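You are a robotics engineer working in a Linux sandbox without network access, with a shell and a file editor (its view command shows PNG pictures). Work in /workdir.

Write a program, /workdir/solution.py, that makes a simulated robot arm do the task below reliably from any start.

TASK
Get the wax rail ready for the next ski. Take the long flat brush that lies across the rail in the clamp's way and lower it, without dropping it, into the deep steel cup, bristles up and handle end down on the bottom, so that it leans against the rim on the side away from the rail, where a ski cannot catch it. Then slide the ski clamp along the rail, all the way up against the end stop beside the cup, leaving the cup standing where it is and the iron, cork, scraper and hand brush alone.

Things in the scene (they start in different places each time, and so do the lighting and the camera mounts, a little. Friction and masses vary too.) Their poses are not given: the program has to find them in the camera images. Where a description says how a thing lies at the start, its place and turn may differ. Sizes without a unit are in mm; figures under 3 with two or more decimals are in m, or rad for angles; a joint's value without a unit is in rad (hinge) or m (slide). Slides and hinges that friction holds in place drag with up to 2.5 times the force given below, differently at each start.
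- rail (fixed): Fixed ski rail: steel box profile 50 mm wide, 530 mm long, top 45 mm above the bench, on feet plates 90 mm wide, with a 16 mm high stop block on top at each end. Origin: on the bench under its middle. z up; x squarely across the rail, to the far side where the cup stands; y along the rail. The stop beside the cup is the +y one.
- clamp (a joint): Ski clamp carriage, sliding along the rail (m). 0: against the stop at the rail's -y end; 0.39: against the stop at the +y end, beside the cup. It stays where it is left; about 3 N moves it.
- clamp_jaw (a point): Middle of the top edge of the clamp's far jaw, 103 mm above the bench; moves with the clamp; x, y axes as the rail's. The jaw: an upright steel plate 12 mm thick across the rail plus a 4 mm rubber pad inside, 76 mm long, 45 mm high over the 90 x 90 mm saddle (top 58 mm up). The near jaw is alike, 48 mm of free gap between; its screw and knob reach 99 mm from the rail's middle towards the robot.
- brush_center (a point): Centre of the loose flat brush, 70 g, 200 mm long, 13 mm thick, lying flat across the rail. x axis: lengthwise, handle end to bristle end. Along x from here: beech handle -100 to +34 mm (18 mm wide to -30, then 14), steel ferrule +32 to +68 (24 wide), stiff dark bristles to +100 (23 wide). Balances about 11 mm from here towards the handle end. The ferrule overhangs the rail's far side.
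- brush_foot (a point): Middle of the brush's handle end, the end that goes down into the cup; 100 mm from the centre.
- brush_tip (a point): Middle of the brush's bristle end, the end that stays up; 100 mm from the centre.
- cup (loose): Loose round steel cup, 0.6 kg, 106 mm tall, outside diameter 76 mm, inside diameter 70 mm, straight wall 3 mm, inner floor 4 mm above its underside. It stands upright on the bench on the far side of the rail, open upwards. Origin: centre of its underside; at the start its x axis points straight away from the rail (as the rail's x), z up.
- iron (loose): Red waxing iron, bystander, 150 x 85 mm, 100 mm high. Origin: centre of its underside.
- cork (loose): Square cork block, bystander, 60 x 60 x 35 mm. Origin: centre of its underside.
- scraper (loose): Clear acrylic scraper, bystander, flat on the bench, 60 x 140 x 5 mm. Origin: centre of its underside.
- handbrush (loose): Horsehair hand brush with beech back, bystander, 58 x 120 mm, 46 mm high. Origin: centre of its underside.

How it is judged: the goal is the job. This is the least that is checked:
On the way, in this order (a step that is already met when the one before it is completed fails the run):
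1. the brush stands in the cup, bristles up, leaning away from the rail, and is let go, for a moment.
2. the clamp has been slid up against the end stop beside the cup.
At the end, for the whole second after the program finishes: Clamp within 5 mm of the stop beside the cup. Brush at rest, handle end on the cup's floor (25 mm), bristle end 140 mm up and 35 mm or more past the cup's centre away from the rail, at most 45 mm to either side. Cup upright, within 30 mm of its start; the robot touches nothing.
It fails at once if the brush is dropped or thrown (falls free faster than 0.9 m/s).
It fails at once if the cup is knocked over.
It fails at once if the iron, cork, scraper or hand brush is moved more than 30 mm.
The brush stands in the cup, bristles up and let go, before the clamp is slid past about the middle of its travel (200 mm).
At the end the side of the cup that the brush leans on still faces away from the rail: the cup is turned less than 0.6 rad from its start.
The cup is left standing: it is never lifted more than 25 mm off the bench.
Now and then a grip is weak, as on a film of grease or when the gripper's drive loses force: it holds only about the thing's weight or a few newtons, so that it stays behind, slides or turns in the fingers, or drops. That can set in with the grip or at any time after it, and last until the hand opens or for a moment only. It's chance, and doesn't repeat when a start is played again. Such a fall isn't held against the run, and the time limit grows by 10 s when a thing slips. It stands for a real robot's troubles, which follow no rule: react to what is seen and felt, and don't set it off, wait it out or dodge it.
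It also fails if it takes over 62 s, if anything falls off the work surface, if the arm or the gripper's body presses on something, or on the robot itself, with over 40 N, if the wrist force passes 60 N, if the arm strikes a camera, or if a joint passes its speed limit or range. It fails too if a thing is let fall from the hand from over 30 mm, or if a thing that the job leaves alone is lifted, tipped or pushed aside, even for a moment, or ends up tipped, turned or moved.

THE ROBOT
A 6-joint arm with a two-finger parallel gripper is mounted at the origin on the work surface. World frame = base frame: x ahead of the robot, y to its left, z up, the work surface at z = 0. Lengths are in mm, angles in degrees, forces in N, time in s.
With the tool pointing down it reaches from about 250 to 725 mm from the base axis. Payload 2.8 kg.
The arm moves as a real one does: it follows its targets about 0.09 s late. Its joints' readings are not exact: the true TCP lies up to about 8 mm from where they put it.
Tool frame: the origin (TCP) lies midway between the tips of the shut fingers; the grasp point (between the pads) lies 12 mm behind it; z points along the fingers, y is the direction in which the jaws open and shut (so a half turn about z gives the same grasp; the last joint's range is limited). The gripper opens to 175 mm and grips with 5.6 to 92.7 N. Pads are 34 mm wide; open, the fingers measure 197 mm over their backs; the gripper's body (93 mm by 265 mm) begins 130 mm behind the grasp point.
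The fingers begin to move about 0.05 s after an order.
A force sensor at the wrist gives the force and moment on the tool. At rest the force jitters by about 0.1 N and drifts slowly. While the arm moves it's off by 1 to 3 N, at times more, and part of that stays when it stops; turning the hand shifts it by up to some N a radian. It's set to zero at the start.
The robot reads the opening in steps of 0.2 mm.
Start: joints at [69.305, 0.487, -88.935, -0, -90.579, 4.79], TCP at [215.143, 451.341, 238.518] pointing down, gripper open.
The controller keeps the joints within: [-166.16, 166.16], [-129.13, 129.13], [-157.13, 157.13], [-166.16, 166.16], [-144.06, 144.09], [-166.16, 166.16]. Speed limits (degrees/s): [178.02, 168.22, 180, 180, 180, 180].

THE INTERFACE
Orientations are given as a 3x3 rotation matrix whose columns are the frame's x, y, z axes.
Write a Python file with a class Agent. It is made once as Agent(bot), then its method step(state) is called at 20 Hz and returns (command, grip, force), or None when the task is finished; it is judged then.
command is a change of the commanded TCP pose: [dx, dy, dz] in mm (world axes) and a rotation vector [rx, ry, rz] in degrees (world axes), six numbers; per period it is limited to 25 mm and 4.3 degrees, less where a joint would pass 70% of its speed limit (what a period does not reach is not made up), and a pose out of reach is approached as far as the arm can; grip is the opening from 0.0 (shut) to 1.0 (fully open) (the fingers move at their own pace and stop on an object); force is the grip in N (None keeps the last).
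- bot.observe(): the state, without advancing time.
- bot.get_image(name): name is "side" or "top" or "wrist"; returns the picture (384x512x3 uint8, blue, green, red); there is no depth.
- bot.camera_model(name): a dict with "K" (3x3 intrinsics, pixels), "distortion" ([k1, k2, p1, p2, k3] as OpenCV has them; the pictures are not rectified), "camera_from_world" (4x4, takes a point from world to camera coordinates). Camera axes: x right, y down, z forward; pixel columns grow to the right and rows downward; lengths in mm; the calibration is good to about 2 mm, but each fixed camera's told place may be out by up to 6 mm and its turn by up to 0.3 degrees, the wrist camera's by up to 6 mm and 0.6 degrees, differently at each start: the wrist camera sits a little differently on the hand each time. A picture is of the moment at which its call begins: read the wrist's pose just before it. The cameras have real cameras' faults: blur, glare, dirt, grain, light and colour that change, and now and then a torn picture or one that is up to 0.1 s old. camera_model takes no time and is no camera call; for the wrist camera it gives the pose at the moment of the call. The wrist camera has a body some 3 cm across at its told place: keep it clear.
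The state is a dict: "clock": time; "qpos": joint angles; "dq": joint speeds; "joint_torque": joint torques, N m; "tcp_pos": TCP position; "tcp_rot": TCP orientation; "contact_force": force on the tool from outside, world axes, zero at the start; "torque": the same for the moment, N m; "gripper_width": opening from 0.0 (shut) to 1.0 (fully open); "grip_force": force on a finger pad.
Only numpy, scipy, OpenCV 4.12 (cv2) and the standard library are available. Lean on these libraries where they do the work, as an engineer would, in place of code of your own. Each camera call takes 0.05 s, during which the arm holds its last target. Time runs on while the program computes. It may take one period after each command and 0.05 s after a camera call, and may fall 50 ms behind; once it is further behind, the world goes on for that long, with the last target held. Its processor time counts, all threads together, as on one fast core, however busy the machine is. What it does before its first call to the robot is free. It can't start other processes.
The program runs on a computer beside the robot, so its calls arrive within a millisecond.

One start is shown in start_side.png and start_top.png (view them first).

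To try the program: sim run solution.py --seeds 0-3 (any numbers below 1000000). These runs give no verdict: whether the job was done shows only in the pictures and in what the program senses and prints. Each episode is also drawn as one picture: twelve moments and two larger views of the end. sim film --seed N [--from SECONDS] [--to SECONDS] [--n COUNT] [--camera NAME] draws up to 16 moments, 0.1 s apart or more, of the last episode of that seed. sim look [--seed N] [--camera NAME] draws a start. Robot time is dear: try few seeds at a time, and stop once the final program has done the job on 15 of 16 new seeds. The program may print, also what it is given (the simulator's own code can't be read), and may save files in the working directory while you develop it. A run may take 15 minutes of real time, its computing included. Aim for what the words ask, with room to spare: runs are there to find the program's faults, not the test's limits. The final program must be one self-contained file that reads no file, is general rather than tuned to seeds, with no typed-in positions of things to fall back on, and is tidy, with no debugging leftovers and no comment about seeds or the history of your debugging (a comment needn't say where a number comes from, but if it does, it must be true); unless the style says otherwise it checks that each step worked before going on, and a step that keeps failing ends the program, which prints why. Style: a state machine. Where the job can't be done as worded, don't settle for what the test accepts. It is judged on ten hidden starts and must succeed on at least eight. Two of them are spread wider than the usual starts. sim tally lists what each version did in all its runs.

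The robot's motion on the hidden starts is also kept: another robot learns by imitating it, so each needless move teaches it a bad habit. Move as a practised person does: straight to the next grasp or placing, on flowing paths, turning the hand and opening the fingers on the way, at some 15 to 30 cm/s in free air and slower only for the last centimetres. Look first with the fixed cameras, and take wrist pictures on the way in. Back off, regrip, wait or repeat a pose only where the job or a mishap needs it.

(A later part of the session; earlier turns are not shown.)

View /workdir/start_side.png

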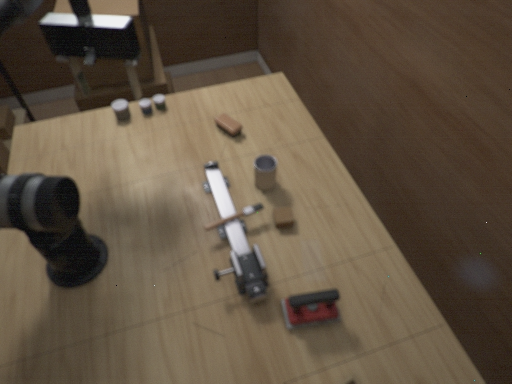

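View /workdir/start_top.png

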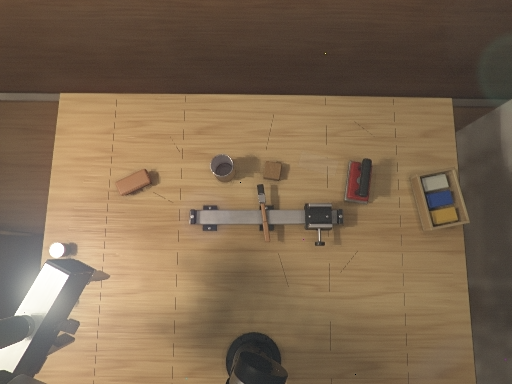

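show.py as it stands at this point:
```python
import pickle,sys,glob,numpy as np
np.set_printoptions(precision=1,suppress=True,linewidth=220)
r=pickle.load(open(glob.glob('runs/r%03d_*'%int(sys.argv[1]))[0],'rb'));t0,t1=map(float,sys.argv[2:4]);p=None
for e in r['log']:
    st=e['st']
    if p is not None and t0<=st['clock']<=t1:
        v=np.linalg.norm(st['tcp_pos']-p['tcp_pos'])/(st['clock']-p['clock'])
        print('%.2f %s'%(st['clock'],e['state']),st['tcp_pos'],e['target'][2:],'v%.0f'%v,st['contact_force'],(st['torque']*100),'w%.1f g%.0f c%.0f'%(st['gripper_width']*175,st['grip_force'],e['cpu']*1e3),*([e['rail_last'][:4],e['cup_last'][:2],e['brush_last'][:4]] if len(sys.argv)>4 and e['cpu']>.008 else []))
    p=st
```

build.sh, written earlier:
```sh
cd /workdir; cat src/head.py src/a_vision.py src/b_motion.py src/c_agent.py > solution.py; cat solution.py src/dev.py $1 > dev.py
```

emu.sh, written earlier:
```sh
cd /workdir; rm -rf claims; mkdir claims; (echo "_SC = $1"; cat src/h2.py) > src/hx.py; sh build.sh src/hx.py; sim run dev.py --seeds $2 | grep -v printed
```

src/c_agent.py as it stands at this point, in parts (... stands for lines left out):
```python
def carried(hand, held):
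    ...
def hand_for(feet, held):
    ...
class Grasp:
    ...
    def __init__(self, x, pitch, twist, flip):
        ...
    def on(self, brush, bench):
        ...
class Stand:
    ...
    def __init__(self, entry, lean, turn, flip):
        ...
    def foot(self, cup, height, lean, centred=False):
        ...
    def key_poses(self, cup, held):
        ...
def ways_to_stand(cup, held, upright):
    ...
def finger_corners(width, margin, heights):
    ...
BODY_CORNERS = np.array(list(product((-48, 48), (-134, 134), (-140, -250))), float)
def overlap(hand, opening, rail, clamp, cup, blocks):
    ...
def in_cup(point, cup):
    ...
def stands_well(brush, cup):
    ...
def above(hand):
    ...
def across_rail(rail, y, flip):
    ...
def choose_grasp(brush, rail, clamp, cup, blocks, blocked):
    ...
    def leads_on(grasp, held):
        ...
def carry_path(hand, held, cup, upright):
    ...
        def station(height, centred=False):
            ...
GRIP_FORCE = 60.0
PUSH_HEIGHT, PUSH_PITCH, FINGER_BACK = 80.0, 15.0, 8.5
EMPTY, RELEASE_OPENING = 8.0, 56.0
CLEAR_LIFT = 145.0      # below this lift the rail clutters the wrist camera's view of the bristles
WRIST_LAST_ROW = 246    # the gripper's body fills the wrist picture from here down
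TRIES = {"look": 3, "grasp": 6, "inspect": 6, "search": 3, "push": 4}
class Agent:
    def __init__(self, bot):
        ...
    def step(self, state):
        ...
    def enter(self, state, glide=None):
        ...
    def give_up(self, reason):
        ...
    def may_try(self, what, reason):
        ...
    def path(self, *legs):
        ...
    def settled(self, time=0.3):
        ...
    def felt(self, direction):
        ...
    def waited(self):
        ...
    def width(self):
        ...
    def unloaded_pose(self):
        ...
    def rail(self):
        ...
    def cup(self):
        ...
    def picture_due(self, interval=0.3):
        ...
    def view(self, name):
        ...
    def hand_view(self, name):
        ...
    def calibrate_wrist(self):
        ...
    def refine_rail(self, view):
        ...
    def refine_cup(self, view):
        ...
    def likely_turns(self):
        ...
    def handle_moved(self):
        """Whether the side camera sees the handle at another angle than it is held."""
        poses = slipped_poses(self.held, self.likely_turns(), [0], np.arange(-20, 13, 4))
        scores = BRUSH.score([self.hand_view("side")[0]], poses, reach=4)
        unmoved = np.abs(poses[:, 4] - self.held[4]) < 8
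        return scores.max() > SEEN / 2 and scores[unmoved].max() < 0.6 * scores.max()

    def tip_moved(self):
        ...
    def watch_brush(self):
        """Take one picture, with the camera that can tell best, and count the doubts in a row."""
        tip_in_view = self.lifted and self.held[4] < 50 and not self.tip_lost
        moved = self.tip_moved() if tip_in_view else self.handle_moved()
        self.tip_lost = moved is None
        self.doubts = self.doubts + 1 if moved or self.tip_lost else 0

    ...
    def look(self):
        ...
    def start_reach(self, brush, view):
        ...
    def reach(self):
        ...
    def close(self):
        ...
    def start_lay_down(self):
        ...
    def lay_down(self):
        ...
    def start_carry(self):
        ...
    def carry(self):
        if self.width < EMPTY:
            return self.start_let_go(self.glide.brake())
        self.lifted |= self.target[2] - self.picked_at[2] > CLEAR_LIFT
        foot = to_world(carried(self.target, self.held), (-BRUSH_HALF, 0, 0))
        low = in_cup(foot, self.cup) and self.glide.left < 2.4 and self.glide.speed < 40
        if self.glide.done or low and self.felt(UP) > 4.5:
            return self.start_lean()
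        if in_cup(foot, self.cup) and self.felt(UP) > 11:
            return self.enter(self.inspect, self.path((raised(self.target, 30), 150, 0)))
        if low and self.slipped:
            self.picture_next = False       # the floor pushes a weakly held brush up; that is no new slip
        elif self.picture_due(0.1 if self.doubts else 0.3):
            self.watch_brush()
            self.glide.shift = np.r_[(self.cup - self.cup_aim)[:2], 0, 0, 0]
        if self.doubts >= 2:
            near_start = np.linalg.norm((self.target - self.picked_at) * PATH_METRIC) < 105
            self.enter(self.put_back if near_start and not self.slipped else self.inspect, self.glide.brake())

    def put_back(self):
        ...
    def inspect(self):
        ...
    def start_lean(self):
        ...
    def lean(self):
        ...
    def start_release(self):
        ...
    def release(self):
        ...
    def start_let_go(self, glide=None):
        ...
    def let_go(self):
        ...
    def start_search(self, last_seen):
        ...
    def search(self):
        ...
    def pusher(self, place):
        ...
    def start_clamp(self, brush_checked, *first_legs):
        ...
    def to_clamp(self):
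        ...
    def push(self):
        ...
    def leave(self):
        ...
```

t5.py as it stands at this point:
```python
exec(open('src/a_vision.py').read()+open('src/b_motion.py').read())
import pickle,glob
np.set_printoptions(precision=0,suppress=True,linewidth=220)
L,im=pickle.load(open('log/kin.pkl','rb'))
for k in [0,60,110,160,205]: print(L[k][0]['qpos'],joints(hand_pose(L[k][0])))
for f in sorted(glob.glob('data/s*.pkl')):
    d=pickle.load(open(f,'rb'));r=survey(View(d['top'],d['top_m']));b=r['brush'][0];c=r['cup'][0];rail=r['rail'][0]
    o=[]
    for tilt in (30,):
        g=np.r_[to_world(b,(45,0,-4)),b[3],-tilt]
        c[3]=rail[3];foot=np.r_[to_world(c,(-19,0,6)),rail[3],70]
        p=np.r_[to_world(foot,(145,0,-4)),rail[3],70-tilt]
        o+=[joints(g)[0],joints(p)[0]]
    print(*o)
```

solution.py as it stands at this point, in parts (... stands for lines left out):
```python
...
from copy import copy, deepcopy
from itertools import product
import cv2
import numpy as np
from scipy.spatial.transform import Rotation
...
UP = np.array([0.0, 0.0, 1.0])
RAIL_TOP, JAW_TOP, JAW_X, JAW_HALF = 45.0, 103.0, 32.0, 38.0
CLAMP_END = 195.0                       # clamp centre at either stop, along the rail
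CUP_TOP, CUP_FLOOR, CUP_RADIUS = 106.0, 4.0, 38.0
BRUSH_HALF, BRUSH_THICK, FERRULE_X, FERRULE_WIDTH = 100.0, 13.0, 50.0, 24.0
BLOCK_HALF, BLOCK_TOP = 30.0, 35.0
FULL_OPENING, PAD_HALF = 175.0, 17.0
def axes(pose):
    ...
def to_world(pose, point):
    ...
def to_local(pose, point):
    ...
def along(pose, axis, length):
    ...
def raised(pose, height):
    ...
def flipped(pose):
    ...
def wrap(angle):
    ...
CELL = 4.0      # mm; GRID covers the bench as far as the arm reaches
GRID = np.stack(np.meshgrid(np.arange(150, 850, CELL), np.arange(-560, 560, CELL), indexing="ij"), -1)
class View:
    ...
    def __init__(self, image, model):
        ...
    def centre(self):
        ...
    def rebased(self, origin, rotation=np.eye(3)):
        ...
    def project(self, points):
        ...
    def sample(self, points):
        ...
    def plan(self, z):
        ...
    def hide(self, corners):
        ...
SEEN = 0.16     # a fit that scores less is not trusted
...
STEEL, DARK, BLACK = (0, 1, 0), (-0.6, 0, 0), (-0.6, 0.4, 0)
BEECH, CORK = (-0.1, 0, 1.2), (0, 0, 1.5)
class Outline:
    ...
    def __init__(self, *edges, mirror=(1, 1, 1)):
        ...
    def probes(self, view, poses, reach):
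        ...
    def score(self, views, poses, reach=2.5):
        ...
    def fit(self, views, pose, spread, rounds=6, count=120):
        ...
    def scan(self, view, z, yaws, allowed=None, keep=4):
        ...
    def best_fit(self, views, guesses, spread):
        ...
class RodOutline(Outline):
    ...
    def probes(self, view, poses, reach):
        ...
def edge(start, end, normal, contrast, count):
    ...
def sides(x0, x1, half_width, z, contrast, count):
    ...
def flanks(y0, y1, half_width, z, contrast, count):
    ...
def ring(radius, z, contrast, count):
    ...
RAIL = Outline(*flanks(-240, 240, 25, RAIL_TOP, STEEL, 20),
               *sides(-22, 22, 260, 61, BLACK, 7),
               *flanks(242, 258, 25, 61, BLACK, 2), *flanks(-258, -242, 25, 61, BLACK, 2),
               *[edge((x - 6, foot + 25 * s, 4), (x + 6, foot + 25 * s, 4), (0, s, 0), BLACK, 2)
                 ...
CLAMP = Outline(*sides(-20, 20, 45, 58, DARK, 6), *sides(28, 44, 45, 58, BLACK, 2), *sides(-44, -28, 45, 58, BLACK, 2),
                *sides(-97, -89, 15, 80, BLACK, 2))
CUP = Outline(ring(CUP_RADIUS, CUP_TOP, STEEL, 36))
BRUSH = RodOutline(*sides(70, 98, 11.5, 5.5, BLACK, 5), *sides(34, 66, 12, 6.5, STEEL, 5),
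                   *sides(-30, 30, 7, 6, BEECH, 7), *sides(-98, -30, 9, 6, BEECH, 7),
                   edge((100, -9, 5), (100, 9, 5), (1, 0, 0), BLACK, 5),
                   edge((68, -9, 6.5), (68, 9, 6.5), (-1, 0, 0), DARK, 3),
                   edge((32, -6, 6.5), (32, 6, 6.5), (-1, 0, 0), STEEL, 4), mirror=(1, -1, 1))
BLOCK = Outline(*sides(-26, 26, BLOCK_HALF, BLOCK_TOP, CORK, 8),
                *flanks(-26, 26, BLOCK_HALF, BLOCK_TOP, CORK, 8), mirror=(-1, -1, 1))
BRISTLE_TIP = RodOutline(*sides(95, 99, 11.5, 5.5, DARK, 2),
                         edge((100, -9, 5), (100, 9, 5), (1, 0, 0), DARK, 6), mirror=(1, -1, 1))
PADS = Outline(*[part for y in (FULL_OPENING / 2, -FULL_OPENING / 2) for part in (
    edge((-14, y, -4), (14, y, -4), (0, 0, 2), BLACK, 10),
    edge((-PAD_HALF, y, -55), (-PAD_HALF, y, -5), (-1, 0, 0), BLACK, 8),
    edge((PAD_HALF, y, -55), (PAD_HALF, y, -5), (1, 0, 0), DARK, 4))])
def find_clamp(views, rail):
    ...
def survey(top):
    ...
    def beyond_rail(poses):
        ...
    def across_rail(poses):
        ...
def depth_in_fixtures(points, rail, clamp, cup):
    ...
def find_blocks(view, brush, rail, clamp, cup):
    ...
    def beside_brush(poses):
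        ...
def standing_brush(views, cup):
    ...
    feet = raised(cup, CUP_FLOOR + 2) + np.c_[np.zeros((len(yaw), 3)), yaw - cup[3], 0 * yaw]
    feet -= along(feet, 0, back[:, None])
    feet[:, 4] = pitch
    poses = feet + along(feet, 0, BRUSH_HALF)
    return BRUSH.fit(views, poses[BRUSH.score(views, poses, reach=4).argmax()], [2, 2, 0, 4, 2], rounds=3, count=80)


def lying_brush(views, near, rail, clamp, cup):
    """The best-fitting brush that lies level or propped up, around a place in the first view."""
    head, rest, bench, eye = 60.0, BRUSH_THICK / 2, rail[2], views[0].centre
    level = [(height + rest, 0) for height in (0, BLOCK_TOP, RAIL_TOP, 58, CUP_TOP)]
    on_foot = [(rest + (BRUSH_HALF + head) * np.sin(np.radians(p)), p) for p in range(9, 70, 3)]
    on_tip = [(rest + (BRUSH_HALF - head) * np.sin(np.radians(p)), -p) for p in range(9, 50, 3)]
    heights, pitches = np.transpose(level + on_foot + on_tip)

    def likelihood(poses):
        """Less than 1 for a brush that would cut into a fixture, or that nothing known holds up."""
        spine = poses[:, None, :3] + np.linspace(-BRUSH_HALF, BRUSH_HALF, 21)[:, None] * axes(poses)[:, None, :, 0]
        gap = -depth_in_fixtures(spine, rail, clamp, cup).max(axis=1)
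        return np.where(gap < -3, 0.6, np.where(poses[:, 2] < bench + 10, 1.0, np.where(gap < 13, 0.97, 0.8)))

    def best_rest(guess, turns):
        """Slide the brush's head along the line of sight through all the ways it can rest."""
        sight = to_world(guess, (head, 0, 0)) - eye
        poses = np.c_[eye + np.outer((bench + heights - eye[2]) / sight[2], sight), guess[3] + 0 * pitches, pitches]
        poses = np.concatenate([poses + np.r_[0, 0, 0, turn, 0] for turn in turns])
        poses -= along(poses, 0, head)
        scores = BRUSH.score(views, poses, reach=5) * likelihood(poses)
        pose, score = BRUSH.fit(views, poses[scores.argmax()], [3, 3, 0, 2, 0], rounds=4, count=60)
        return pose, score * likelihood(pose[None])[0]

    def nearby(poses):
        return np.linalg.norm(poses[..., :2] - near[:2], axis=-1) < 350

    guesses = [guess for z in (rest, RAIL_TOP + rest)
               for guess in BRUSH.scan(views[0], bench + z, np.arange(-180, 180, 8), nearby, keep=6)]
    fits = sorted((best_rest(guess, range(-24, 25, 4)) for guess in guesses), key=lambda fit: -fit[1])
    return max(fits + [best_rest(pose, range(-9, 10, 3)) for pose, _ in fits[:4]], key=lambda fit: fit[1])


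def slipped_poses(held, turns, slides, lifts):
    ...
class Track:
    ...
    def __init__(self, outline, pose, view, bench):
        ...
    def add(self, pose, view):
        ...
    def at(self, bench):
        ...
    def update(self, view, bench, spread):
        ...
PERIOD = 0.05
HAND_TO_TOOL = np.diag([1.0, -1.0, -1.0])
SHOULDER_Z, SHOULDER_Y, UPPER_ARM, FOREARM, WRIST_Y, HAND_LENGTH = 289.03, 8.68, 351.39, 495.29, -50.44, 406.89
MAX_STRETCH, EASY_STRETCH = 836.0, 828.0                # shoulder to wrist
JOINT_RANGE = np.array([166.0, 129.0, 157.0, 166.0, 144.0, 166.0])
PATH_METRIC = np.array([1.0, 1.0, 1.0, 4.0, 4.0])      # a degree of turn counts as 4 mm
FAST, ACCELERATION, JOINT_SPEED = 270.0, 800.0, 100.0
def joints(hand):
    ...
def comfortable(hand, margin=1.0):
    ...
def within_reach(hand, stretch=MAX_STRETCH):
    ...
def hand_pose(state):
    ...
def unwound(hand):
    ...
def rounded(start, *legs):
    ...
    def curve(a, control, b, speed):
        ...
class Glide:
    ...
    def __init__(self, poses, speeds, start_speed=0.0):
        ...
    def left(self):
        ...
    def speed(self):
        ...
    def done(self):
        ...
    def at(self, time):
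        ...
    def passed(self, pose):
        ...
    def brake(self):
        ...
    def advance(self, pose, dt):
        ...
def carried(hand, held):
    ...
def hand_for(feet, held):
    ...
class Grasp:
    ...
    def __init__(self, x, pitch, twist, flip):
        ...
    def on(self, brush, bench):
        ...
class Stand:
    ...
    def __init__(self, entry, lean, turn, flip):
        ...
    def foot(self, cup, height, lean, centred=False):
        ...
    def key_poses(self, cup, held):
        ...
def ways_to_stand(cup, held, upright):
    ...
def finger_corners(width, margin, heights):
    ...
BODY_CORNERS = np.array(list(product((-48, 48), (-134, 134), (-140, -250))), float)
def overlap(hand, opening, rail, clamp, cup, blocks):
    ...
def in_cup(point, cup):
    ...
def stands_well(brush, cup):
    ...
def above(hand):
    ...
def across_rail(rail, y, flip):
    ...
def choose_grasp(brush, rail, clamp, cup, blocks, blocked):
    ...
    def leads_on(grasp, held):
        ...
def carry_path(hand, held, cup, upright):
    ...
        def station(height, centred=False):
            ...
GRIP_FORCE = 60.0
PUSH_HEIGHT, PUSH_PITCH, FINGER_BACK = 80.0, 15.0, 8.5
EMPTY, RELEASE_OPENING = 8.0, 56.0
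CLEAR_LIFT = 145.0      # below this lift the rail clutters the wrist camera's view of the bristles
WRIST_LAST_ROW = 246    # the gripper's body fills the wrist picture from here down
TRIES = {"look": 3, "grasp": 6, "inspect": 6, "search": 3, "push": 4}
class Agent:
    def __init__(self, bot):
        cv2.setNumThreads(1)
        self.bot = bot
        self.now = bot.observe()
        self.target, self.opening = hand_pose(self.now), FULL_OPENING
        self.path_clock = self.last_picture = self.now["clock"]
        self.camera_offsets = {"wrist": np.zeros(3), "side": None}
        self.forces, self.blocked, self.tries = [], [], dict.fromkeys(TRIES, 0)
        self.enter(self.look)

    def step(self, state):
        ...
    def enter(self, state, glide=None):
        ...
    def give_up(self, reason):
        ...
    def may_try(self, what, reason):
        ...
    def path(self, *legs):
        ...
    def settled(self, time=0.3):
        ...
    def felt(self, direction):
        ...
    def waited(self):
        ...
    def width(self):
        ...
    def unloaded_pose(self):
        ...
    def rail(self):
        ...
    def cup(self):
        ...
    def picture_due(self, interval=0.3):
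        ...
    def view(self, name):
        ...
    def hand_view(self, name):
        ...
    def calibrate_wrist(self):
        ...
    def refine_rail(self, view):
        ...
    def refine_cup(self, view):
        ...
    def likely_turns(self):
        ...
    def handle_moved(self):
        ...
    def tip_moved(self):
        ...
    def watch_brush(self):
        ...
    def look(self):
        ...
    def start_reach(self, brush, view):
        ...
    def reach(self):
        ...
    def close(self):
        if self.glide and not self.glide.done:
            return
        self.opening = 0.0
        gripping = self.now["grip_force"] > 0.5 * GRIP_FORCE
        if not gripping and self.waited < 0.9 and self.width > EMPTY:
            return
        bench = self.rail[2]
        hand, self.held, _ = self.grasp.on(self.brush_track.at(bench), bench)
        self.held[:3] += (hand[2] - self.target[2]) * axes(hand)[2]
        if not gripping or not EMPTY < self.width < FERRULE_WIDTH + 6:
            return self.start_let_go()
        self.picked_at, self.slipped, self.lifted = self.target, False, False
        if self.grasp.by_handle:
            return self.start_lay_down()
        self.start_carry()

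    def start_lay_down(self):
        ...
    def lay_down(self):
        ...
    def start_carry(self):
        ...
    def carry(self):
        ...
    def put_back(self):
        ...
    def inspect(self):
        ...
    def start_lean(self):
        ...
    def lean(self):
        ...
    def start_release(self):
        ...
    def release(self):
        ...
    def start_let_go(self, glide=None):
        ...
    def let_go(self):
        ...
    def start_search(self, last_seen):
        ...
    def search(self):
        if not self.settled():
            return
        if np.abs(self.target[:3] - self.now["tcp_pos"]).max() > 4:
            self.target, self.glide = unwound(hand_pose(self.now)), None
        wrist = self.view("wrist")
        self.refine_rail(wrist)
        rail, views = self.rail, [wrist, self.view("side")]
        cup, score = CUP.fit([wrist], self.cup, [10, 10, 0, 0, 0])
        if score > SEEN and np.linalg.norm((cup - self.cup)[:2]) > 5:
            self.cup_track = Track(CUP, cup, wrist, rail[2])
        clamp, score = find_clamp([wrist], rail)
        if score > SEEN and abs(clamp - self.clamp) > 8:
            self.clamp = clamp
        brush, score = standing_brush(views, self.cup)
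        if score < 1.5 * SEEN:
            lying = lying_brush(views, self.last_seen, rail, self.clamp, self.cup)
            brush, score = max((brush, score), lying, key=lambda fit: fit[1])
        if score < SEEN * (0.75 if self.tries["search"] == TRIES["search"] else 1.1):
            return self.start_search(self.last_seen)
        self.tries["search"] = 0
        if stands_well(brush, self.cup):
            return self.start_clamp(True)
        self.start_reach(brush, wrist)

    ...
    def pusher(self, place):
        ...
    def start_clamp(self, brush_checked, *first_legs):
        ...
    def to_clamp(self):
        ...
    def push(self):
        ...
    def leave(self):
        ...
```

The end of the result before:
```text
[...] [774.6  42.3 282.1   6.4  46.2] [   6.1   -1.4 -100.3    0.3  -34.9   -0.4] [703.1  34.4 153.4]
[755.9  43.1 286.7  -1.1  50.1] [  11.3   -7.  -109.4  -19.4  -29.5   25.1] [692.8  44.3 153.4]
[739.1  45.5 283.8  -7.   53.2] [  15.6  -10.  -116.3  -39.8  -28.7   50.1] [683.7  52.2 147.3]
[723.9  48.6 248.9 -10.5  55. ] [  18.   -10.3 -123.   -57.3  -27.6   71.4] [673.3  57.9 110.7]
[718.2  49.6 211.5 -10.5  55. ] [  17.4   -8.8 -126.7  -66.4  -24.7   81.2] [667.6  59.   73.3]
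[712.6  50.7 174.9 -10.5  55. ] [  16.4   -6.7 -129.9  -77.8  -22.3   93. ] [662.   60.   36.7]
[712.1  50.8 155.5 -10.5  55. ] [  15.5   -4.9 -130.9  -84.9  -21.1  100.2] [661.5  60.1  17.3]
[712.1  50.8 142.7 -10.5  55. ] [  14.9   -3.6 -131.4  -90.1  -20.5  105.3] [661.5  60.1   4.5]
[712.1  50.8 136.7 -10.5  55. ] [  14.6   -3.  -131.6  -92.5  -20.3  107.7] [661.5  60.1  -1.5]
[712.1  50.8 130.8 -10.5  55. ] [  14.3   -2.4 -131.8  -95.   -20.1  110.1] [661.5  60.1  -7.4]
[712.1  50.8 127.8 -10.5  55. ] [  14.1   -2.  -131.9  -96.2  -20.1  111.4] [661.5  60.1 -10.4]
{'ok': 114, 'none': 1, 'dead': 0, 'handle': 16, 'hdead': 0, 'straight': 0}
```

```bash
cd /workdir && cat > t21.py <<'E'
import pickle,glob,sys
from solution import *
np.set_printoptions(precision=1,suppress=True,linewidth=200)
class B:
    def observe(s): return s.e['st']
    def camera_model(s,n): return s.e['m']
    def get_image(s,n): return s.e['im']
for k in map(int,sys.argv[1:]):
    r=pickle.load(open(glob.glob('/workdir/runs/r%03d_*'%k)[0],'rb')); print('run',k)
    for e in r['im']:
        if e['state']!='carry' or e['st']['clock']>9: continue
        L=min(r['log'],key=lambda l:abs(l['st']['clock']-e['st']['clock']))
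        a=Agent.__new__(Agent); a.bot=B(); a.bot.e=e; a.camera_offsets=dict(L['cam']); a.held=L['held']; a.target=L['target']; a.rail_sightings=[L['rail']]
        if e['name']=='side':
            poses = slipped_poses(a.held, a.likely_turns(), [0], np.arange(-20, 13, 4))
            sc = BRUSH.score([a.hand_view("side")[0]], poses, reach=4); un=np.abs(poses[:,4]-a.held[4])<8
            print(' %.2f side max %.2f unm %.2f turn %.0f'%(e['st']['clock'],sc.max(),sc[un].max(),poses[sc.argmax(),4]-a.held[4]),L['doubts'])
        else:
            sl=np.arange(-8,30,.5); sc=BRISTLE_TIP.score([a.hand_view('wrist')[0]],slipped_poses(a.held,[0],sl,[0]))
            print(' %.2f wrist %.2f at %.1f'%(e['st']['clock'],sc.max(),sl[sc.argmax()]),L['doubts'])
E
python t21.py 35 37 40 41
```

```text
run 35
 4.62 side max 0.19 unm 0.19 turn -6 0
 4.92 side max 0.17 unm 0.17 turn -3 0
 5.22 wrist 0.52 at 6.5 0
 5.53 wrist 0.67 at 5.0 0
 5.83 wrist 0.69 at 6.5 0
 6.12 wrist 0.71 at 6.5 0
 6.42 wrist 0.68 at 11.0 0
 6.72 wrist 0.68 at 10.5 0
 7.03 wrist 0.71 at 11.0 0
 7.33 wrist 0.73 at 8.5 0
 7.62 wrist 0.72 at 8.0 0
 7.92 wrist 0.74 at 3.5 0
run 37
 4.42 side max 0.11 unm 0.11 turn -3 0
 4.72 side max 0.08 unm 0.08 turn 0 0
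 5.03 wrist 0.70 at 5.0 0
 5.33 wrist 0.57 at 4.0 0
 5.62 wrist 0.73 at 4.0 0
 5.92 wrist 0.71 at 5.0 0
 6.22 wrist 0.57 at 5.5 0
 6.53 wrist 0.66 at 12.0 0
 6.83 wrist 0.28 at 29.5 1
 6.97 side max 0.01 unm -0.01 turn 51 0
run 40
 4.00 side max 0.08 unm 0.08 turn -6 0
 4.30 side max 0.13 unm 0.13 turn -6 0
 4.60 wrist 0.65 at 6.0 0
 4.90 wrist 0.70 at 5.0 0
 5.20 wrist 0.74 at 5.5 0
 5.50 wrist 0.73 at 5.5 0
 5.80 wrist 0.67 at 13.5 0
 6.10 wrist 0.59 at 13.0 0
 6.40 wrist 0.61 at 13.0 0
 6.70 wrist 0.60 at 13.0 0
 7.00 wrist 0.60 at 13.0 0
 7.30 wrist 0.60 at 13.0 0
 7.60 wrist 0.62 at 13.0 0
 7.90 wrist 0.66 at 13.0 0
run 41
 4.58 side max 0.18 unm 0.18 turn 3 0
 4.88 side max 0.18 unm 0.18 turn 3 0
 5.17 wrist 0.57 at 5.5 0
 5.47 wrist 0.73 at 7.0 0
 5.78 wrist 0.52 at 17.0 0
 6.08 wrist 0.69 at 7.5 0
 6.38 wrist 0.68 at 8.0 0
 6.67 wrist 0.67 at 9.0 0
 6.97 wrist 0.68 at 9.0 0
 7.28 wrist 0.68 at 9.0 0
 7.58 wrist 0.69 at 9.0 0
 7.88 wrist 0.68 at 9.0 0
```

```bash
cd /workdir && python - <<'E'
def rep(f,a,b):
    s=open(f).read(); assert s.count(a)==1,(a,s.count(a)); open(f,'w').write(s.replace(a,b))
c='src/c_agent.py'
rep(c,'''at another angle than it is held."""''','''at another angle than it is held; None if it sees no handle."""''')
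rep(c,'''        return scores.max() > SEEN / 2 and scores[unmoved].max() < 0.6 * scores.max()
''','''        return scores[unmoved].max() < 0.6 * scores.max() if scores.max() > SEEN / 2 else None
''')
rep(c,'''        self.tip_lost = moved is None
        self.doubts = self.doubts + 1 if moved or self.tip_lost else 0
''','''        self.tip_lost = tip_in_view and moved is None
        if moved or self.tip_lost:
            self.doubts += 1
        elif moved is not None:
            self.doubts = 0
''')
rep(c,'''        elif self.picture_due(0.1 if self.doubts else 0.3):''','''        elif self.picture_due(0.15 if self.doubts else 0.3):''')
E
sh build.sh; sim run dev.py --seeds 40-43 | grep -v printed
```

```text
seed 40: ran (14.55 s, 0.35 s of it while the program computed)
  peaks (forces smoothed over 0.04 s; joint_speed as a share of its limit): {'wrist_N': 16.94, 'joint_speed': 0.38}
    0.00 reach w 174.9 {'x': 49, 'pitch': -28, 'twist': 0, 'flip': False, 'by_handle': False, 'opening': 60} brush [508.4  40.8  51.5 -17.1   0. ]
    4.05 carry w 23.8 [20, 20, 0, False] held [-43.2  -0.  -17.1   0.   28. ] bench -3.1
    7.60 release w 23.8 foot [-17.7   0.6   3.8] left 0.4
        standing_brush [715.8  85.6  95.8 -24.5  67.8] 0.33 tip [ 62.6  -0.7 191.5]
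    12.60 leave w 0.5 seated True togo 2.1
    13.15 END w 0.5 
    log /workdir/runs/r042_31653.pkl
seed 41: ran (14.92 s, 0.27 s of it while the program computed)
  peaks (forces smoothed over 0.04 s; joint_speed as a share of its limit): {'wrist_N': 14.79, 'joint_speed': 0.43}
    0.00 reach w 174.9 {'x': 49, 'pitch': -20, 'twist': 0, 'flip': False, 'by_handle': False, 'opening': 60} brush [575.2 -44.3  51.5   9.3   0. ]
    4.07 carry w 23.8 [20, 20, 10, False] held [-46.   -0.  -10.9   0.   20. ] bench -2.9
    7.77 release w 23.8 foot [-17.1  -3.3   2.5] left 0.3
        standing_brush [709.6 143.  100.1  20.1  78. ] 0.24 tip [ 49.2   6.1 200.8]
    12.97 leave w 0.5 seated True togo -0.6
    13.52 END w 0.5 
    log /workdir/runs/r045_31656.pkl
seed 42: ran (15.12 s, 0.32 s of it while the program computed)
  peaks (forces smoothed over 0.04 s; joint_speed as a share of its limit): {'wrist_N': 16.56, 'joint_speed': 0.37}
    0.00 reach w 174.9 {'x': 49, 'pitch': -28, 'twist': 0, 'flip': False, 'by_handle': False, 'opening': 60} brush [496.7 -41.9  51.5 -34.1   0. ]
    4.37 carry w 23.8 [20, 20, 0, False] held [-43.2   0.  -17.1   0.   28. ] bench -3.9
    7.72 release w 23.8 foot [-18.4   0.9   8.3] left 0.6
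        standing_brush [687.3  -1.   91.7 -20.4  65.6] 0.24 tip [ 62.8   2.1 186.7]
    13.17 leave w 0.5 seated True togo 0.8
    13.72 END w 0.5 
    log /workdir/runs/r044_31658.pkl
seed 43: ran (15.07 s, 0.28 s of it while the program computed)
  peaks (forces smoothed over 0.04 s; joint_speed as a share of its limit): {'wrist_N': 19.61, 'joint_speed': 0.43}
    0.00 reach w 174.9 {'x': 49, 'pitch': -28, 'twist': 0, 'flip': False, 'by_handle': False, 'opening': 60} brush [ 489.9 -113.9   51.5   -5.     0. ]
    4.22 carry w 23.6 [20, 20, 0, False] held [-43.2  -0.  -17.1   0.   28. ] bench -1.7
    7.83 release w 23.8 foot [-17.7   0.9   3.7] left 0.4
        standing_brush [669.6   8.6 102.3 -12.3  74.9] 0.21 tip [ 55.6  -5.8 200.6]
    13.12 leave w 0.5 seated True togo 0.6
    13.68 END w 0.5 
    log /workdir/runs/r043_31660.pkl
seed 40 drawn, picture: /workdir/pics/film_65_40.png
seed 41 drawn, picture: /workdir/pics/film_65_41.png
seed 42 drawn, picture: /workdir/pics/film_65_42.png
seed 43 drawn, picture: /workdir/pics/film_65_43.png
4 run
```

View /workdir/pics/film_65_41.png

```bash
cd /workdir && cat src/h4.py; rm -rf claims; mkdir claims; (echo "_SC = [(1.2,0,0.4,'handle')]"; cat src/h2.py src/h4.py) > src/hx.py; sh build.sh src/hx.py; sim run dev.py --seeds 33 | grep -v printed; sh emu.sh "[(1.9,0,0.4)]" 31;  sh emu.sh "[(2.3,2.0,9)]" 29
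```

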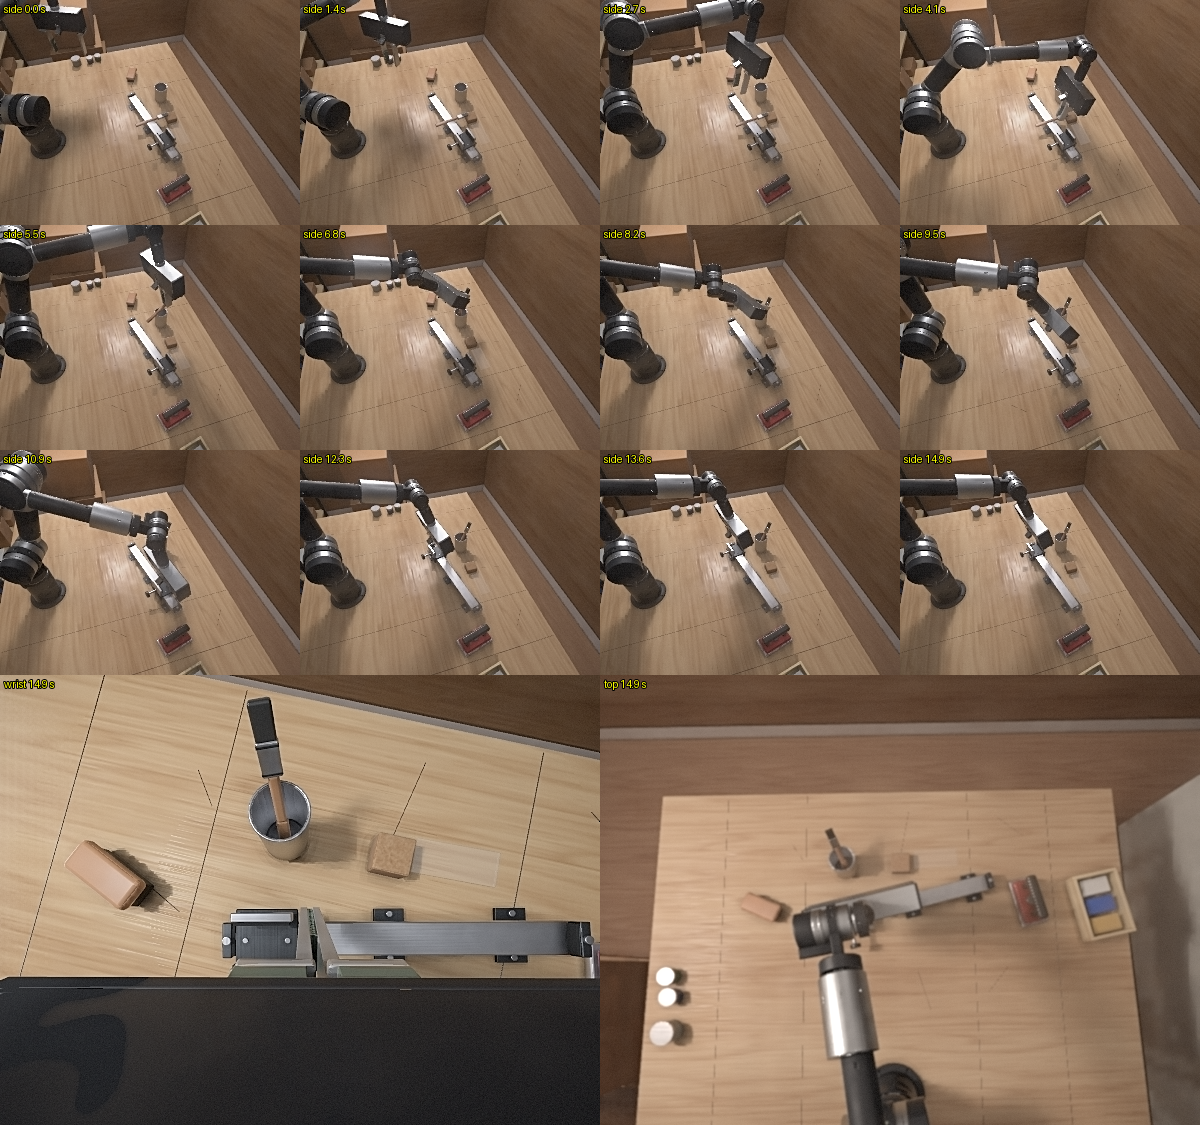

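```text

_cg = choose_grasp
def choose_grasp(brush, rail, clamp, cup, blocks, blocked):
    _G['n'] = _G.get('n', 0) + 1
    if _G['n'] == 2 and _G['mode'] == 'handle':
        blocked = [to_world(brush, (x, 0, 0)) for x in (35, 45, 55, 65, 75, 85)] * 2
    return _cg(brush, rail, clamp, cup, blocks, blocked)
_G = {}
_post0 = _post
def _post(s, st, r):
    r = _post0(s, st, r)
    _G['mode'] = s._sc[3] if len(s._sc) > 3 else _G.get('mode'); s._sc = s._sc[:3]
    return r
_cp = carry_path
def carry_path(hand, held, cup, upright):
    if isinstance(_G['mode'], int) and _G['n'] == 1:
        foot = carried(hand, held); foot = foot - along(foot, 0, 100)
        class W(Stand):
            pass
        way = Stand(0, 0, 0, False); way.entry = way.lean = 14 if abs(_G['mode']) < 150 else -8
        way.turn = _G['mode'] if abs(_G['mode']) < 150 else 0
        st_ = lambda h, c=False: way.foot(cup, h, way.entry, c)
        feet, sp = rounded(foot, (raised(foot, 107), 220, 90), (st_(158, True), FAST, 44), (st_(38), 150, 0), (st_(14), 70, 0), (st_(-6), 24, 0))
        return way, hand_for(feet, held), sp
    return _cp(hand, held, cup, upright)
seed 33: ran (37.04 s, 5.04 s of it while the program computed)
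  peaks (forces smoothed over 0.04 s; joint_speed as a share of its limit): {'wrist_N': 4.23, 'joint_speed': 0.44}
    scenario (1.2, 0, 0.4, 'handle')
    0.00 reach w 174.9 {'x': 49, 'pitch': -28, 'twist': 0, 'flip': False, 'by_handle': False, 'opening': 60} brush [466.3  81.7  51.5   2.4   0. ]
    3.64 carry w 23.8 [20, 20, 0, False] held [-43.2  -0.  -17.2   0.   28. ] bench -3.9
    5.54 let_go w 4.4 
    5.79 search w 41.4 
        standing_brush [ 566.3  205.6   99.6 -174.8   79.7] 0.04 tip [-42.3   5.9 202.4]
        lying_brush [590.1 154.7  17.7  12.1  -9. ] 0.20 
    7.44 reach w 55.9 {'x': -45, 'pitch': 0, 'twist': 0, 'flip': False, 'by_handle': True, 'opening': 38} brush [590.1 154.7  17.7  12.1  -9. ]
    10.65 let_go w 3.7 
    10.90 search w 41.1 
        standing_brush [ 575.5  186.3   96.  -135.5   71.1] 0.07 tip [-46.9 -34.4 195.1]
        lying_brush [591.6 154.6  17.7  13.1  -9. ] 0.20 
    12.75 reach w 55.9 {'x': -45, 'pitch': 0, 'twist': 0, 'flip': False, 'by_handle': True, 'opening': 38} brush [591.6 154.6  17.7  13.1  -9. ]
    16.23 let_go w 3.7 
    16.48 search w 41.1 
        standing_brush [ 578.5  187.3   93.9 -136.6   70.3] 0.08 tip [-45.7 -35.3 193.1]
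        lying_brush [592.  154.5  17.1  13.2  -9. ] 0.19 
    18.28 reach w 55.9 {'x': -45, 'pitch': 0, 'twist': 0, 'flip': False, 'by_handle': True, 'opening': 38} brush [592.  154.5  17.1  13.2  -9. ]
    21.68 let_go w 3.7 
    21.93 search w 41.1 
        standing_brush [ 576.6  187.9   93.5 -135.6   70.2] 0.07 tip [-47.6 -35.2 193. ]
        lying_brush [592.3 155.4  16.7  12.8  -9. ] 0.19 
    23.73 reach w 55.9 {'x': -45, 'pitch': 0, 'twist': 0, 'flip': False, 'by_handle': True, 'opening': 38} brush [592.3 155.4  16.7  12.8  -9. ]
    27.04 let_go w 3.7 
    27.29 search w 41.1 
        standing_brush [ 569.6  191.5   97.9 -139.9   79.7] 0.06 tip [-41.1 -20.9 202.4]
        lying_brush [592.2 155.   16.   13.2  -9. ] 0.20 
    29.09 reach w 55.9 {'x': -45, 'pitch': 12, 'twist': 0, 'flip': False, 'by_handle': True, 'opening': 60} brush [592.2 155.   16.   13.2  -9. ]
    32.67 let_go w 3.0 
    32.92 search w 40.9 
        standing_brush [ 570.5  190.5   96.5 -140.5   79.7] 0.10 tip [-40.9 -22.2 202.4]
        lying_brush [592.7 157.   14.6  11.7  -9. ] 0.20 
    Stopping: the brush keeps getting away
    34.83 END w 55.9 
    log /workdir/runs/r046_6020.pkl
seed 33 drawn, picture: /workdir/pics/film_66_33.png
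1 run
seed 31: ran (15.43 s, 0.33 s of it while the program computed)
  peaks (forces smoothed over 0.04 s; joint_speed as a share of its limit): {'wrist_N': 16.55, 'joint_speed': 0.46}
    scenario (1.9, 0, 0.4)
    0.00 reach w 174.9 {'x': 49, 'pitch': -24, 'twist': 0, 'flip': False, 'by_handle': False, 'opening': 60} brush [530.8 -41.2  51.5  -1.4   0. ]
    4.13 carry w 23.6 [20, 20, 0, False] held [-44.8  -0.  -14.    0.   24. ] bench -0.7
    6.63 inspect w 28.0 
    6.78 let_go w 4.4 
    7.03 search w 41.4 
        standing_brush [700.3  59.4  94.6   4.2  64.8] 0.31 tip [ 64.2   5.5 187.8]
    13.48 leave w 0.5 seated True togo -2.8
    14.03 END w 0.5 
    log /workdir/runs/r047_9202.pkl
seed 31 drawn, picture: /workdir/pics/film_67_31.png
1 run
seed 29: ran (14.76 s, 0.31 s of it while the program computed)
  peaks (forces smoothed over 0.04 s; joint_speed as a share of its limit): {'wrist_N': 13.99, 'joint_speed': 0.46}
    scenario (2.3, 2.0, 9)
    0.00 reach w 174.9 {'x': 49, 'pitch': -20, 'twist': 0, 'flip': False, 'by_handle': False, 'opening': 60} brush [587.6  18.9  51.5   6.5   0. ]
    4.01 carry w 23.6 [20, 20, 10, False] held [-46.    0.  -10.8   0.   20. ] bench -2.2
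          gf 1.63      gf 2.03      gf 2.007.51 release w 24.0 foot [-15.6  -3.2   9. ] left 0.6
        standing_brush [692.3 214.1  91.7  14.5  61.2] 0.28 tip [ 70.5   4.4 181.5]
    12.81 leave w 0.5 seated True togo 1.7
    13.36 END w 0.5 
    log /workdir/runs/r048_10641.pkl
seed 29 drawn, picture: /workdir/pics/film_68_29.png
1 run
```

```bash
cd /workdir && cat > t22.py <<'E'
import pickle,glob,sys
from solution import *
np.set_printoptions(precision=1,suppress=True,linewidth=200)
r=pickle.load(open(glob.glob('/workdir/runs/r046_*')[0],'rb'))
o=[]
S=[e for e in r['im'] if e['state']=='search'][:2]
R=[e for e in r['im'] if e['state']=='reach' and 7<e['st']['clock']<11]
for e in S+[R[0],R[-1]]:
    L=[l for l in r['log'] if l['st']['clock']>=e['st']['clock']][1]
    v=View(e['im'],e['m']).rebased(e['st']['tcp_rot']@L['cam']['wrist'] if e['name']=='wrist' else L['cam']['side'])
    b=L['brush']; print(b,L['rail'],L['cup'],L['clamp'])
    u,w=v.project(np.array([to_world(b,(x,0,0)) for x in(-100,32,68,100)]))
    cx,cy=int(u.mean()),int(w.mean()); x0=np.clip(cx-100,0,312);y0=np.clip(cy-75,0,234)
    im=cv2.resize(e['im'][y0:y0+150,x0:x0+200],None,fx=3,fy=3,interpolation=cv2.INTER_CUBIC)
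    for a,c in zip(u,w): cv2.circle(im,(int((a-x0+.5)*3),int((c-y0+.5)*3)),2,(0,255,0),-1)
    o.append(im)
cv2.imwrite('o.png',np.vstack([np.hstack(o[:2]),np.hstack(o[2:])]))
E
python t22.py; python show.py 46 10 10.8
```

View /workdir/o.png

```text
[590.1 154.7  17.7  12.1  -9. ] [460.2  37.5  -4.5  11.3   0. ] [591.2 206.6  -4.5  11.3   0. ] -153.0
[590.1 154.7  17.7  12.1  -9. ] [460.2  37.5  -4.5  11.3   0. ] [591.2 206.6  -4.5  11.3   0. ] -153.0
[592.  155.9  17.7  11.3  -9. ] [460.1  37.9  -4.5  11.5   0. ] [591.2 206.6  -4.5  11.5   0. ] -153.0
[593.1 158.2  17.7  11.1  -9. ] [460.2  38.6  -4.5  11.5   0. ] [591.4 206.9  -4.5  11.5   0. ] -153.0
10.00 reach [549.7 149.4  34. ] [28.1 11.1  0. ] v39 [ 1.1  0.3 -0.1] [1.3 1.4 1.3] w37.9 g0 c2
10.05 reach [549.7 149.4  31.8] [25.1 11.1  0. ] v43 [ 0.6 -0.5  0.1] [1.1 2.2 0.8] w37.9 g0 c6
10.10 reach [549.6 149.5  29.7] [22.3 11.1  0. ] v42 [1.  0.2 0.6] [-0.5  3.8  0.8] w37.9 g0 c186
10.20 reach [549.3 149.4  25.5] [21.3 11.1  0. ] v42 [ 0.7  0.5 -1.3] [-0.7  4.3  0.6] w37.9 g0 c6
10.25 reach [549.4 149.5  23.9] [20.3 11.1  0. ] v33 [ 1.2  0.7 -0.6] [0.1 2.  0.5] w37.9 g0 c10
10.30 reach [549.4 149.6  22.4] [19.3 11.1  0. ] v31 [ 1.4  0.8 -0.9] [1.  1.1 0.7] w37.9 g0 c6
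10.35 reach [549.4 149.6  21.1] [18.7 11.1  0. ] v25 [ 0.8  0.6 -1.3] [1.7 3.3 1. ] w37.9 g0 c5
10.40 reach [549.4 149.6  20.1] [18.7 11.1  0. ] v20 [ 0.7  0.5 -1.1] [0.6 1.6 0.6] w37.9 g0 c3
10.45 close [549.4 149.7  19.3] [18.7 11.1  0. ] v16 [ 1.   0.5 -0.7] [1.3 1.9 0.5] w37.9 g0 c3
10.50 close [549.4 149.7  18.9] [18.7 11.1  0. ] v8 [ 1.1  0.2 -0.6] [ 0.5  2.1 -0.4] w32.6 g0 c2
10.55 close [549.4 149.7  18.9] [18.7 11.1  0. ] v1 [ 1.2  0.  -0.6] [0.8 2.3 0.2] w22.4 g0 c3
10.60 close [549.4 149.7  18.9] [18.7 11.1  0. ] v0 [ 1.2  0.  -0.4] [-0.7  3.6  0.7] w10.6 g0 c3
10.65 close [549.5 149.7  18.9] [18.7 11.1  0. ] v0 [ 1.1  0.  -0.4] [0.5 2.5 1.3] w3.7 g0 c5
10.70 let_go [549.5 149.7  18.9] [18.7 11.1  0. ] v0 [ 1.4  0.1 -0.4] [-0.1  2.8 -0.4] w1.4 g0 c2
10.75 let_go [549.5 149.7  18.9] [18.7 11.1  0. ] v0 [ 1.3  0.1 -0.2] [0.5 2.1 1.1] w6.7 g0 c3
10.80 let_go [549.5 149.7  18.9] [18.7 11.1  0. ] v0 [ 1.3  0.2 -0.3] [0.4 2.7 1.3] w16.9 g0 c2
```

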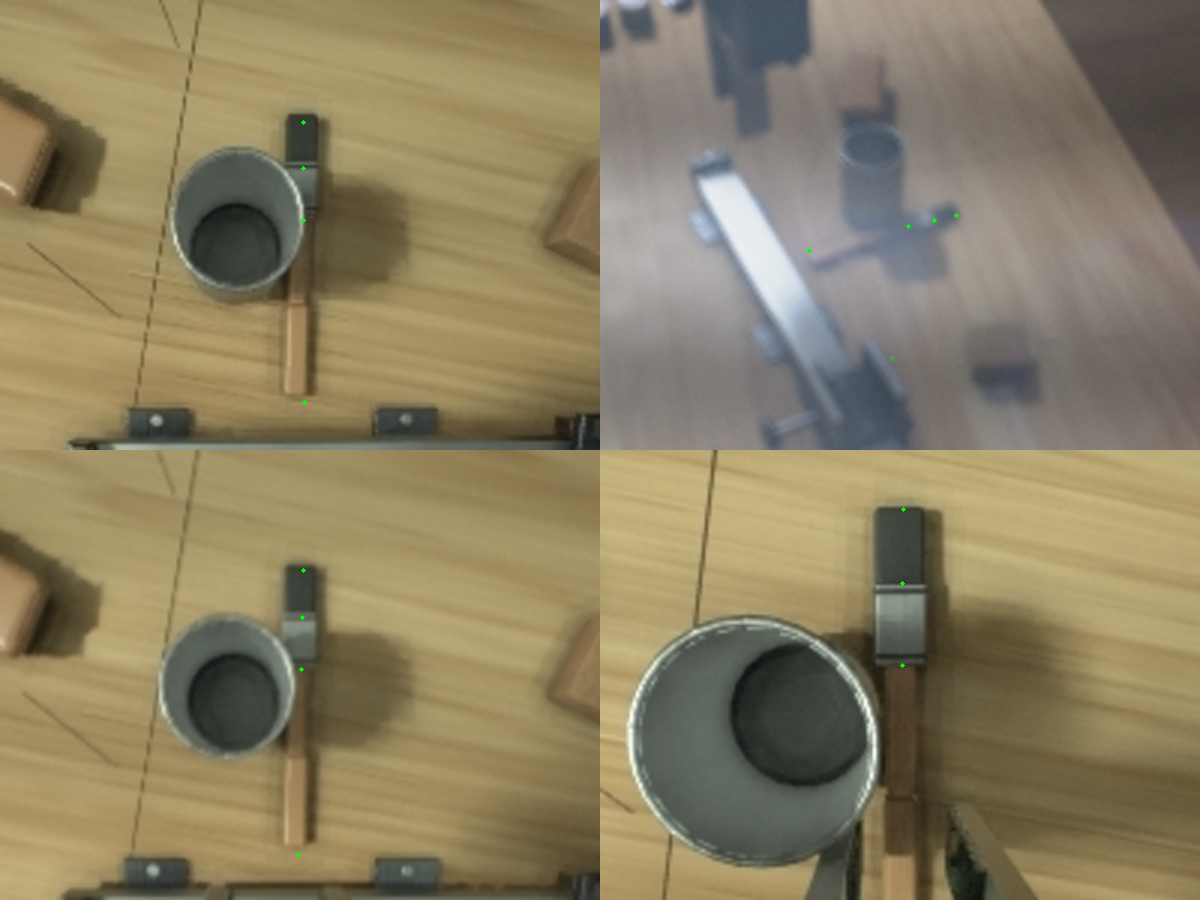

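```bash
cd /workdir && cp solution.py old_sol.py && python - <<'E'
def rep(f,a,b):
    s=open(f).read(); assert s.count(a)==1,(a,s.count(a)); open(f,'w').write(s.replace(a,b))
v='src/a_vision.py'; c='src/c_agent.py'
rep(v,'''def lying_brush(views, near, rail, clamp, cup):''','''def lying_brush(views, near, rail, clamp, cup, misses):''')
rep(v,'''        """Less than 1 for a brush that would cut into a fixture, or that nothing known holds up."""
''','''        """Less than 1 for a brush that cuts into a fixture, floats, or lies where the fingers found nothing."""
''')
rep(v,'''        gap = -depth_in_fixtures(spine, rail, clamp, cup).max(axis=1)
        return np.where(gap < -3, 0.6, np.where(poses[:, 2] < bench + 10, 1.0, np.where(gap < 13, 0.97, 0.8)))
''','''        depth, sunk = (depth_in_fixtures(spine - drop * UP, rail, clamp, cup).max(axis=1) for drop in (0, 12))
        odds = np.select([depth > 3, poses[:, 2] < bench + 10, sunk > -4], [0.6, 1.0, 0.97], 0.8)
        for miss in misses:
            caught = (np.linalg.norm(spine[..., :2] - miss[:2], axis=2) < PAD_HALF) & (spine[..., 2] > miss[2] - 3)
            odds = np.where(caught.any(axis=1) & (poses[:, 2] > bench + 10), 0.75 * odds, odds)
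        return odds
''')
rep(c,"self.last_seen, rail, self.clamp, self.cup)","self.last_seen, rail, self.clamp, self.cup, self.misses)")
rep(c,"self.forces, self.blocked, self.tries = [], [], dict.fromkeys(TRIES, 0)","self.forces, self.blocked, self.misses, self.tries = [], [], [], dict.fromkeys(TRIES, 0)")
rep(c,'''        if not gripping or not EMPTY < self.width < FERRULE_WIDTH + 6:
            return self.start_let_go()
''','''        if not gripping or not EMPTY < self.width < FERRULE_WIDTH + 6:
            (self.misses if self.width <= EMPTY else self.blocked).append(self.target)
            return self.start_let_go()
        self.misses = []
''')
E
sh build.sh; cat > t23.py <<'E'
import pickle,glob,sys
import solution as N, old_sol as O, numpy as np
np.set_printoptions(precision=1,suppress=True,linewidth=200)
for f in sorted(glob.glob('runs/r0*'))[14:]:
    r=pickle.load(open(f,'rb'))
    S=[e for e in r['im'] if e['state']=='search']
    for w,s in list(zip(S[::2],S[1::2]))[:2]:
        if w['name']!='wrist' or s['name']!='side': continue
        L=[l for l in r['log'] if l['st']['clock']>=w['st']['clock']-0.01][0]
        if L['state']!='search' : print('?')
        if not isinstance(L['cam'],dict) or L['cam'].get('side') is None: continue
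        class B:
            def observe(s): return s.e['st']
            def camera_model(s,n): return s.e['m']
            def get_image(s,n): return s.e['im']
        a=N.Agent.__new__(N.Agent); a.bot=B(); a.camera_offsets=L['cam']; V=[]
        for e in (w,s): a.bot.e=e; V.append(a.view(e['name']))
        if N.standing_brush(V,L['cup'])[1]>0.24: continue
        A=(V,L['cup'],L['rail'],float(L['clamp']),L['cup'])
        o=O.lying_brush(*A); n=N.lying_brush(*A,[])
        print(f[5:9],o[0],'%.2f'%o[1],'|',n[0],'%.2f'%n[1], '' if np.abs(o[0]-n[0]).max()<3 else 'DIFF')
E
python t23.py
```

```text
r017 [476.9 -67.   46.4 -12.3   0. ] 0.36 | [476.9 -67.   46.4 -12.3   0. ] 0.36 
r018 [625.3 131.4   3.1  24.4   0. ] 0.23 | [625.3 131.4   3.1  24.4   0. ] 0.23 
r019 [602.6 139.4   3.3  15.2   0. ] 0.32 | [602.6 139.4   3.3  15.2   0. ] 0.32 
r020 [662.4 102.8   4.7  22.4   0. ] 0.22 | [662.4 102.8   4.7  22.4   0. ] 0.22 
r021 [590.5  -1.1  30.    2.9 -15. ] 0.25 | [590.5  -1.1  30.    2.9 -15. ] 0.25 
r022 [604.4 176.9   2.   43.    0. ] 0.19 | [604.4 176.9   2.   43.    0. ] 0.19 
r022 [598.8 178.5   0.9  45.7   0. ] 0.17 | [598.8 178.5   0.9  45.7   0. ] 0.17 
r023 [534.  -16.2  47.5   9.9   0. ] 0.34 | [534.  -16.2  47.5   9.9   0. ] 0.34 
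r024 [ 568.6 -167.     4.1  -61.1    0. ] 0.37 | [ 568.6 -167.     4.1  -61.1    0. ] 0.37 
r026 [562.8   6.3  43.  -16.7   0. ] 0.18 | [562.8   6.3  43.  -16.7   0. ] 0.18 
r027 [626.8 170.5   2.1  29.8   0. ] 0.27 | [626.8 170.5   2.1  29.8   0. ] 0.27 
r030 [645.1 295.1  92.9   6.8  63. ] 0.14 | [645.1 295.1  92.9   6.8  63. ] 0.14 
r033 [471.6 173.9  48.8   7.1   0. ] 0.35 | [471.6 173.9  48.8   7.1   0. ] 0.35 
r036 [808.2 -39.6   3.6 123.1   0. ] 0.38 | [808.2 -39.6   3.6 123.1   0. ] 0.38 
r038 [ 712.8  185.9    4.9 -134.9    0. ] 0.25 | [ 712.8  185.9    4.9 -134.9    0. ] 0.25 
r039 [596.9 273.4   5.4  -6.7   0. ] 0.32 | [596.9 273.4   5.4  -6.7   0. ] 0.32 
r039 [447.5 172.7  50.4   3.6   0. ] 0.40 | [447.5 172.7  50.4   3.6   0. ] 0.40 
r040 [ 573.9  239.9   95.5 -154.2   69. ] 0.13 | [ 573.9  239.9   95.5 -154.2   69. ] 0.13 
r046 [590.1 154.7  17.7  12.1  -9. ] 0.20 | [590.1 154.7  17.7  12.1  -9. ] 0.17 
r046 [591.6 154.6  17.7  13.1  -9. ] 0.20 | [591.9 154.6  17.7  13.1  -9. ] 0.20
```

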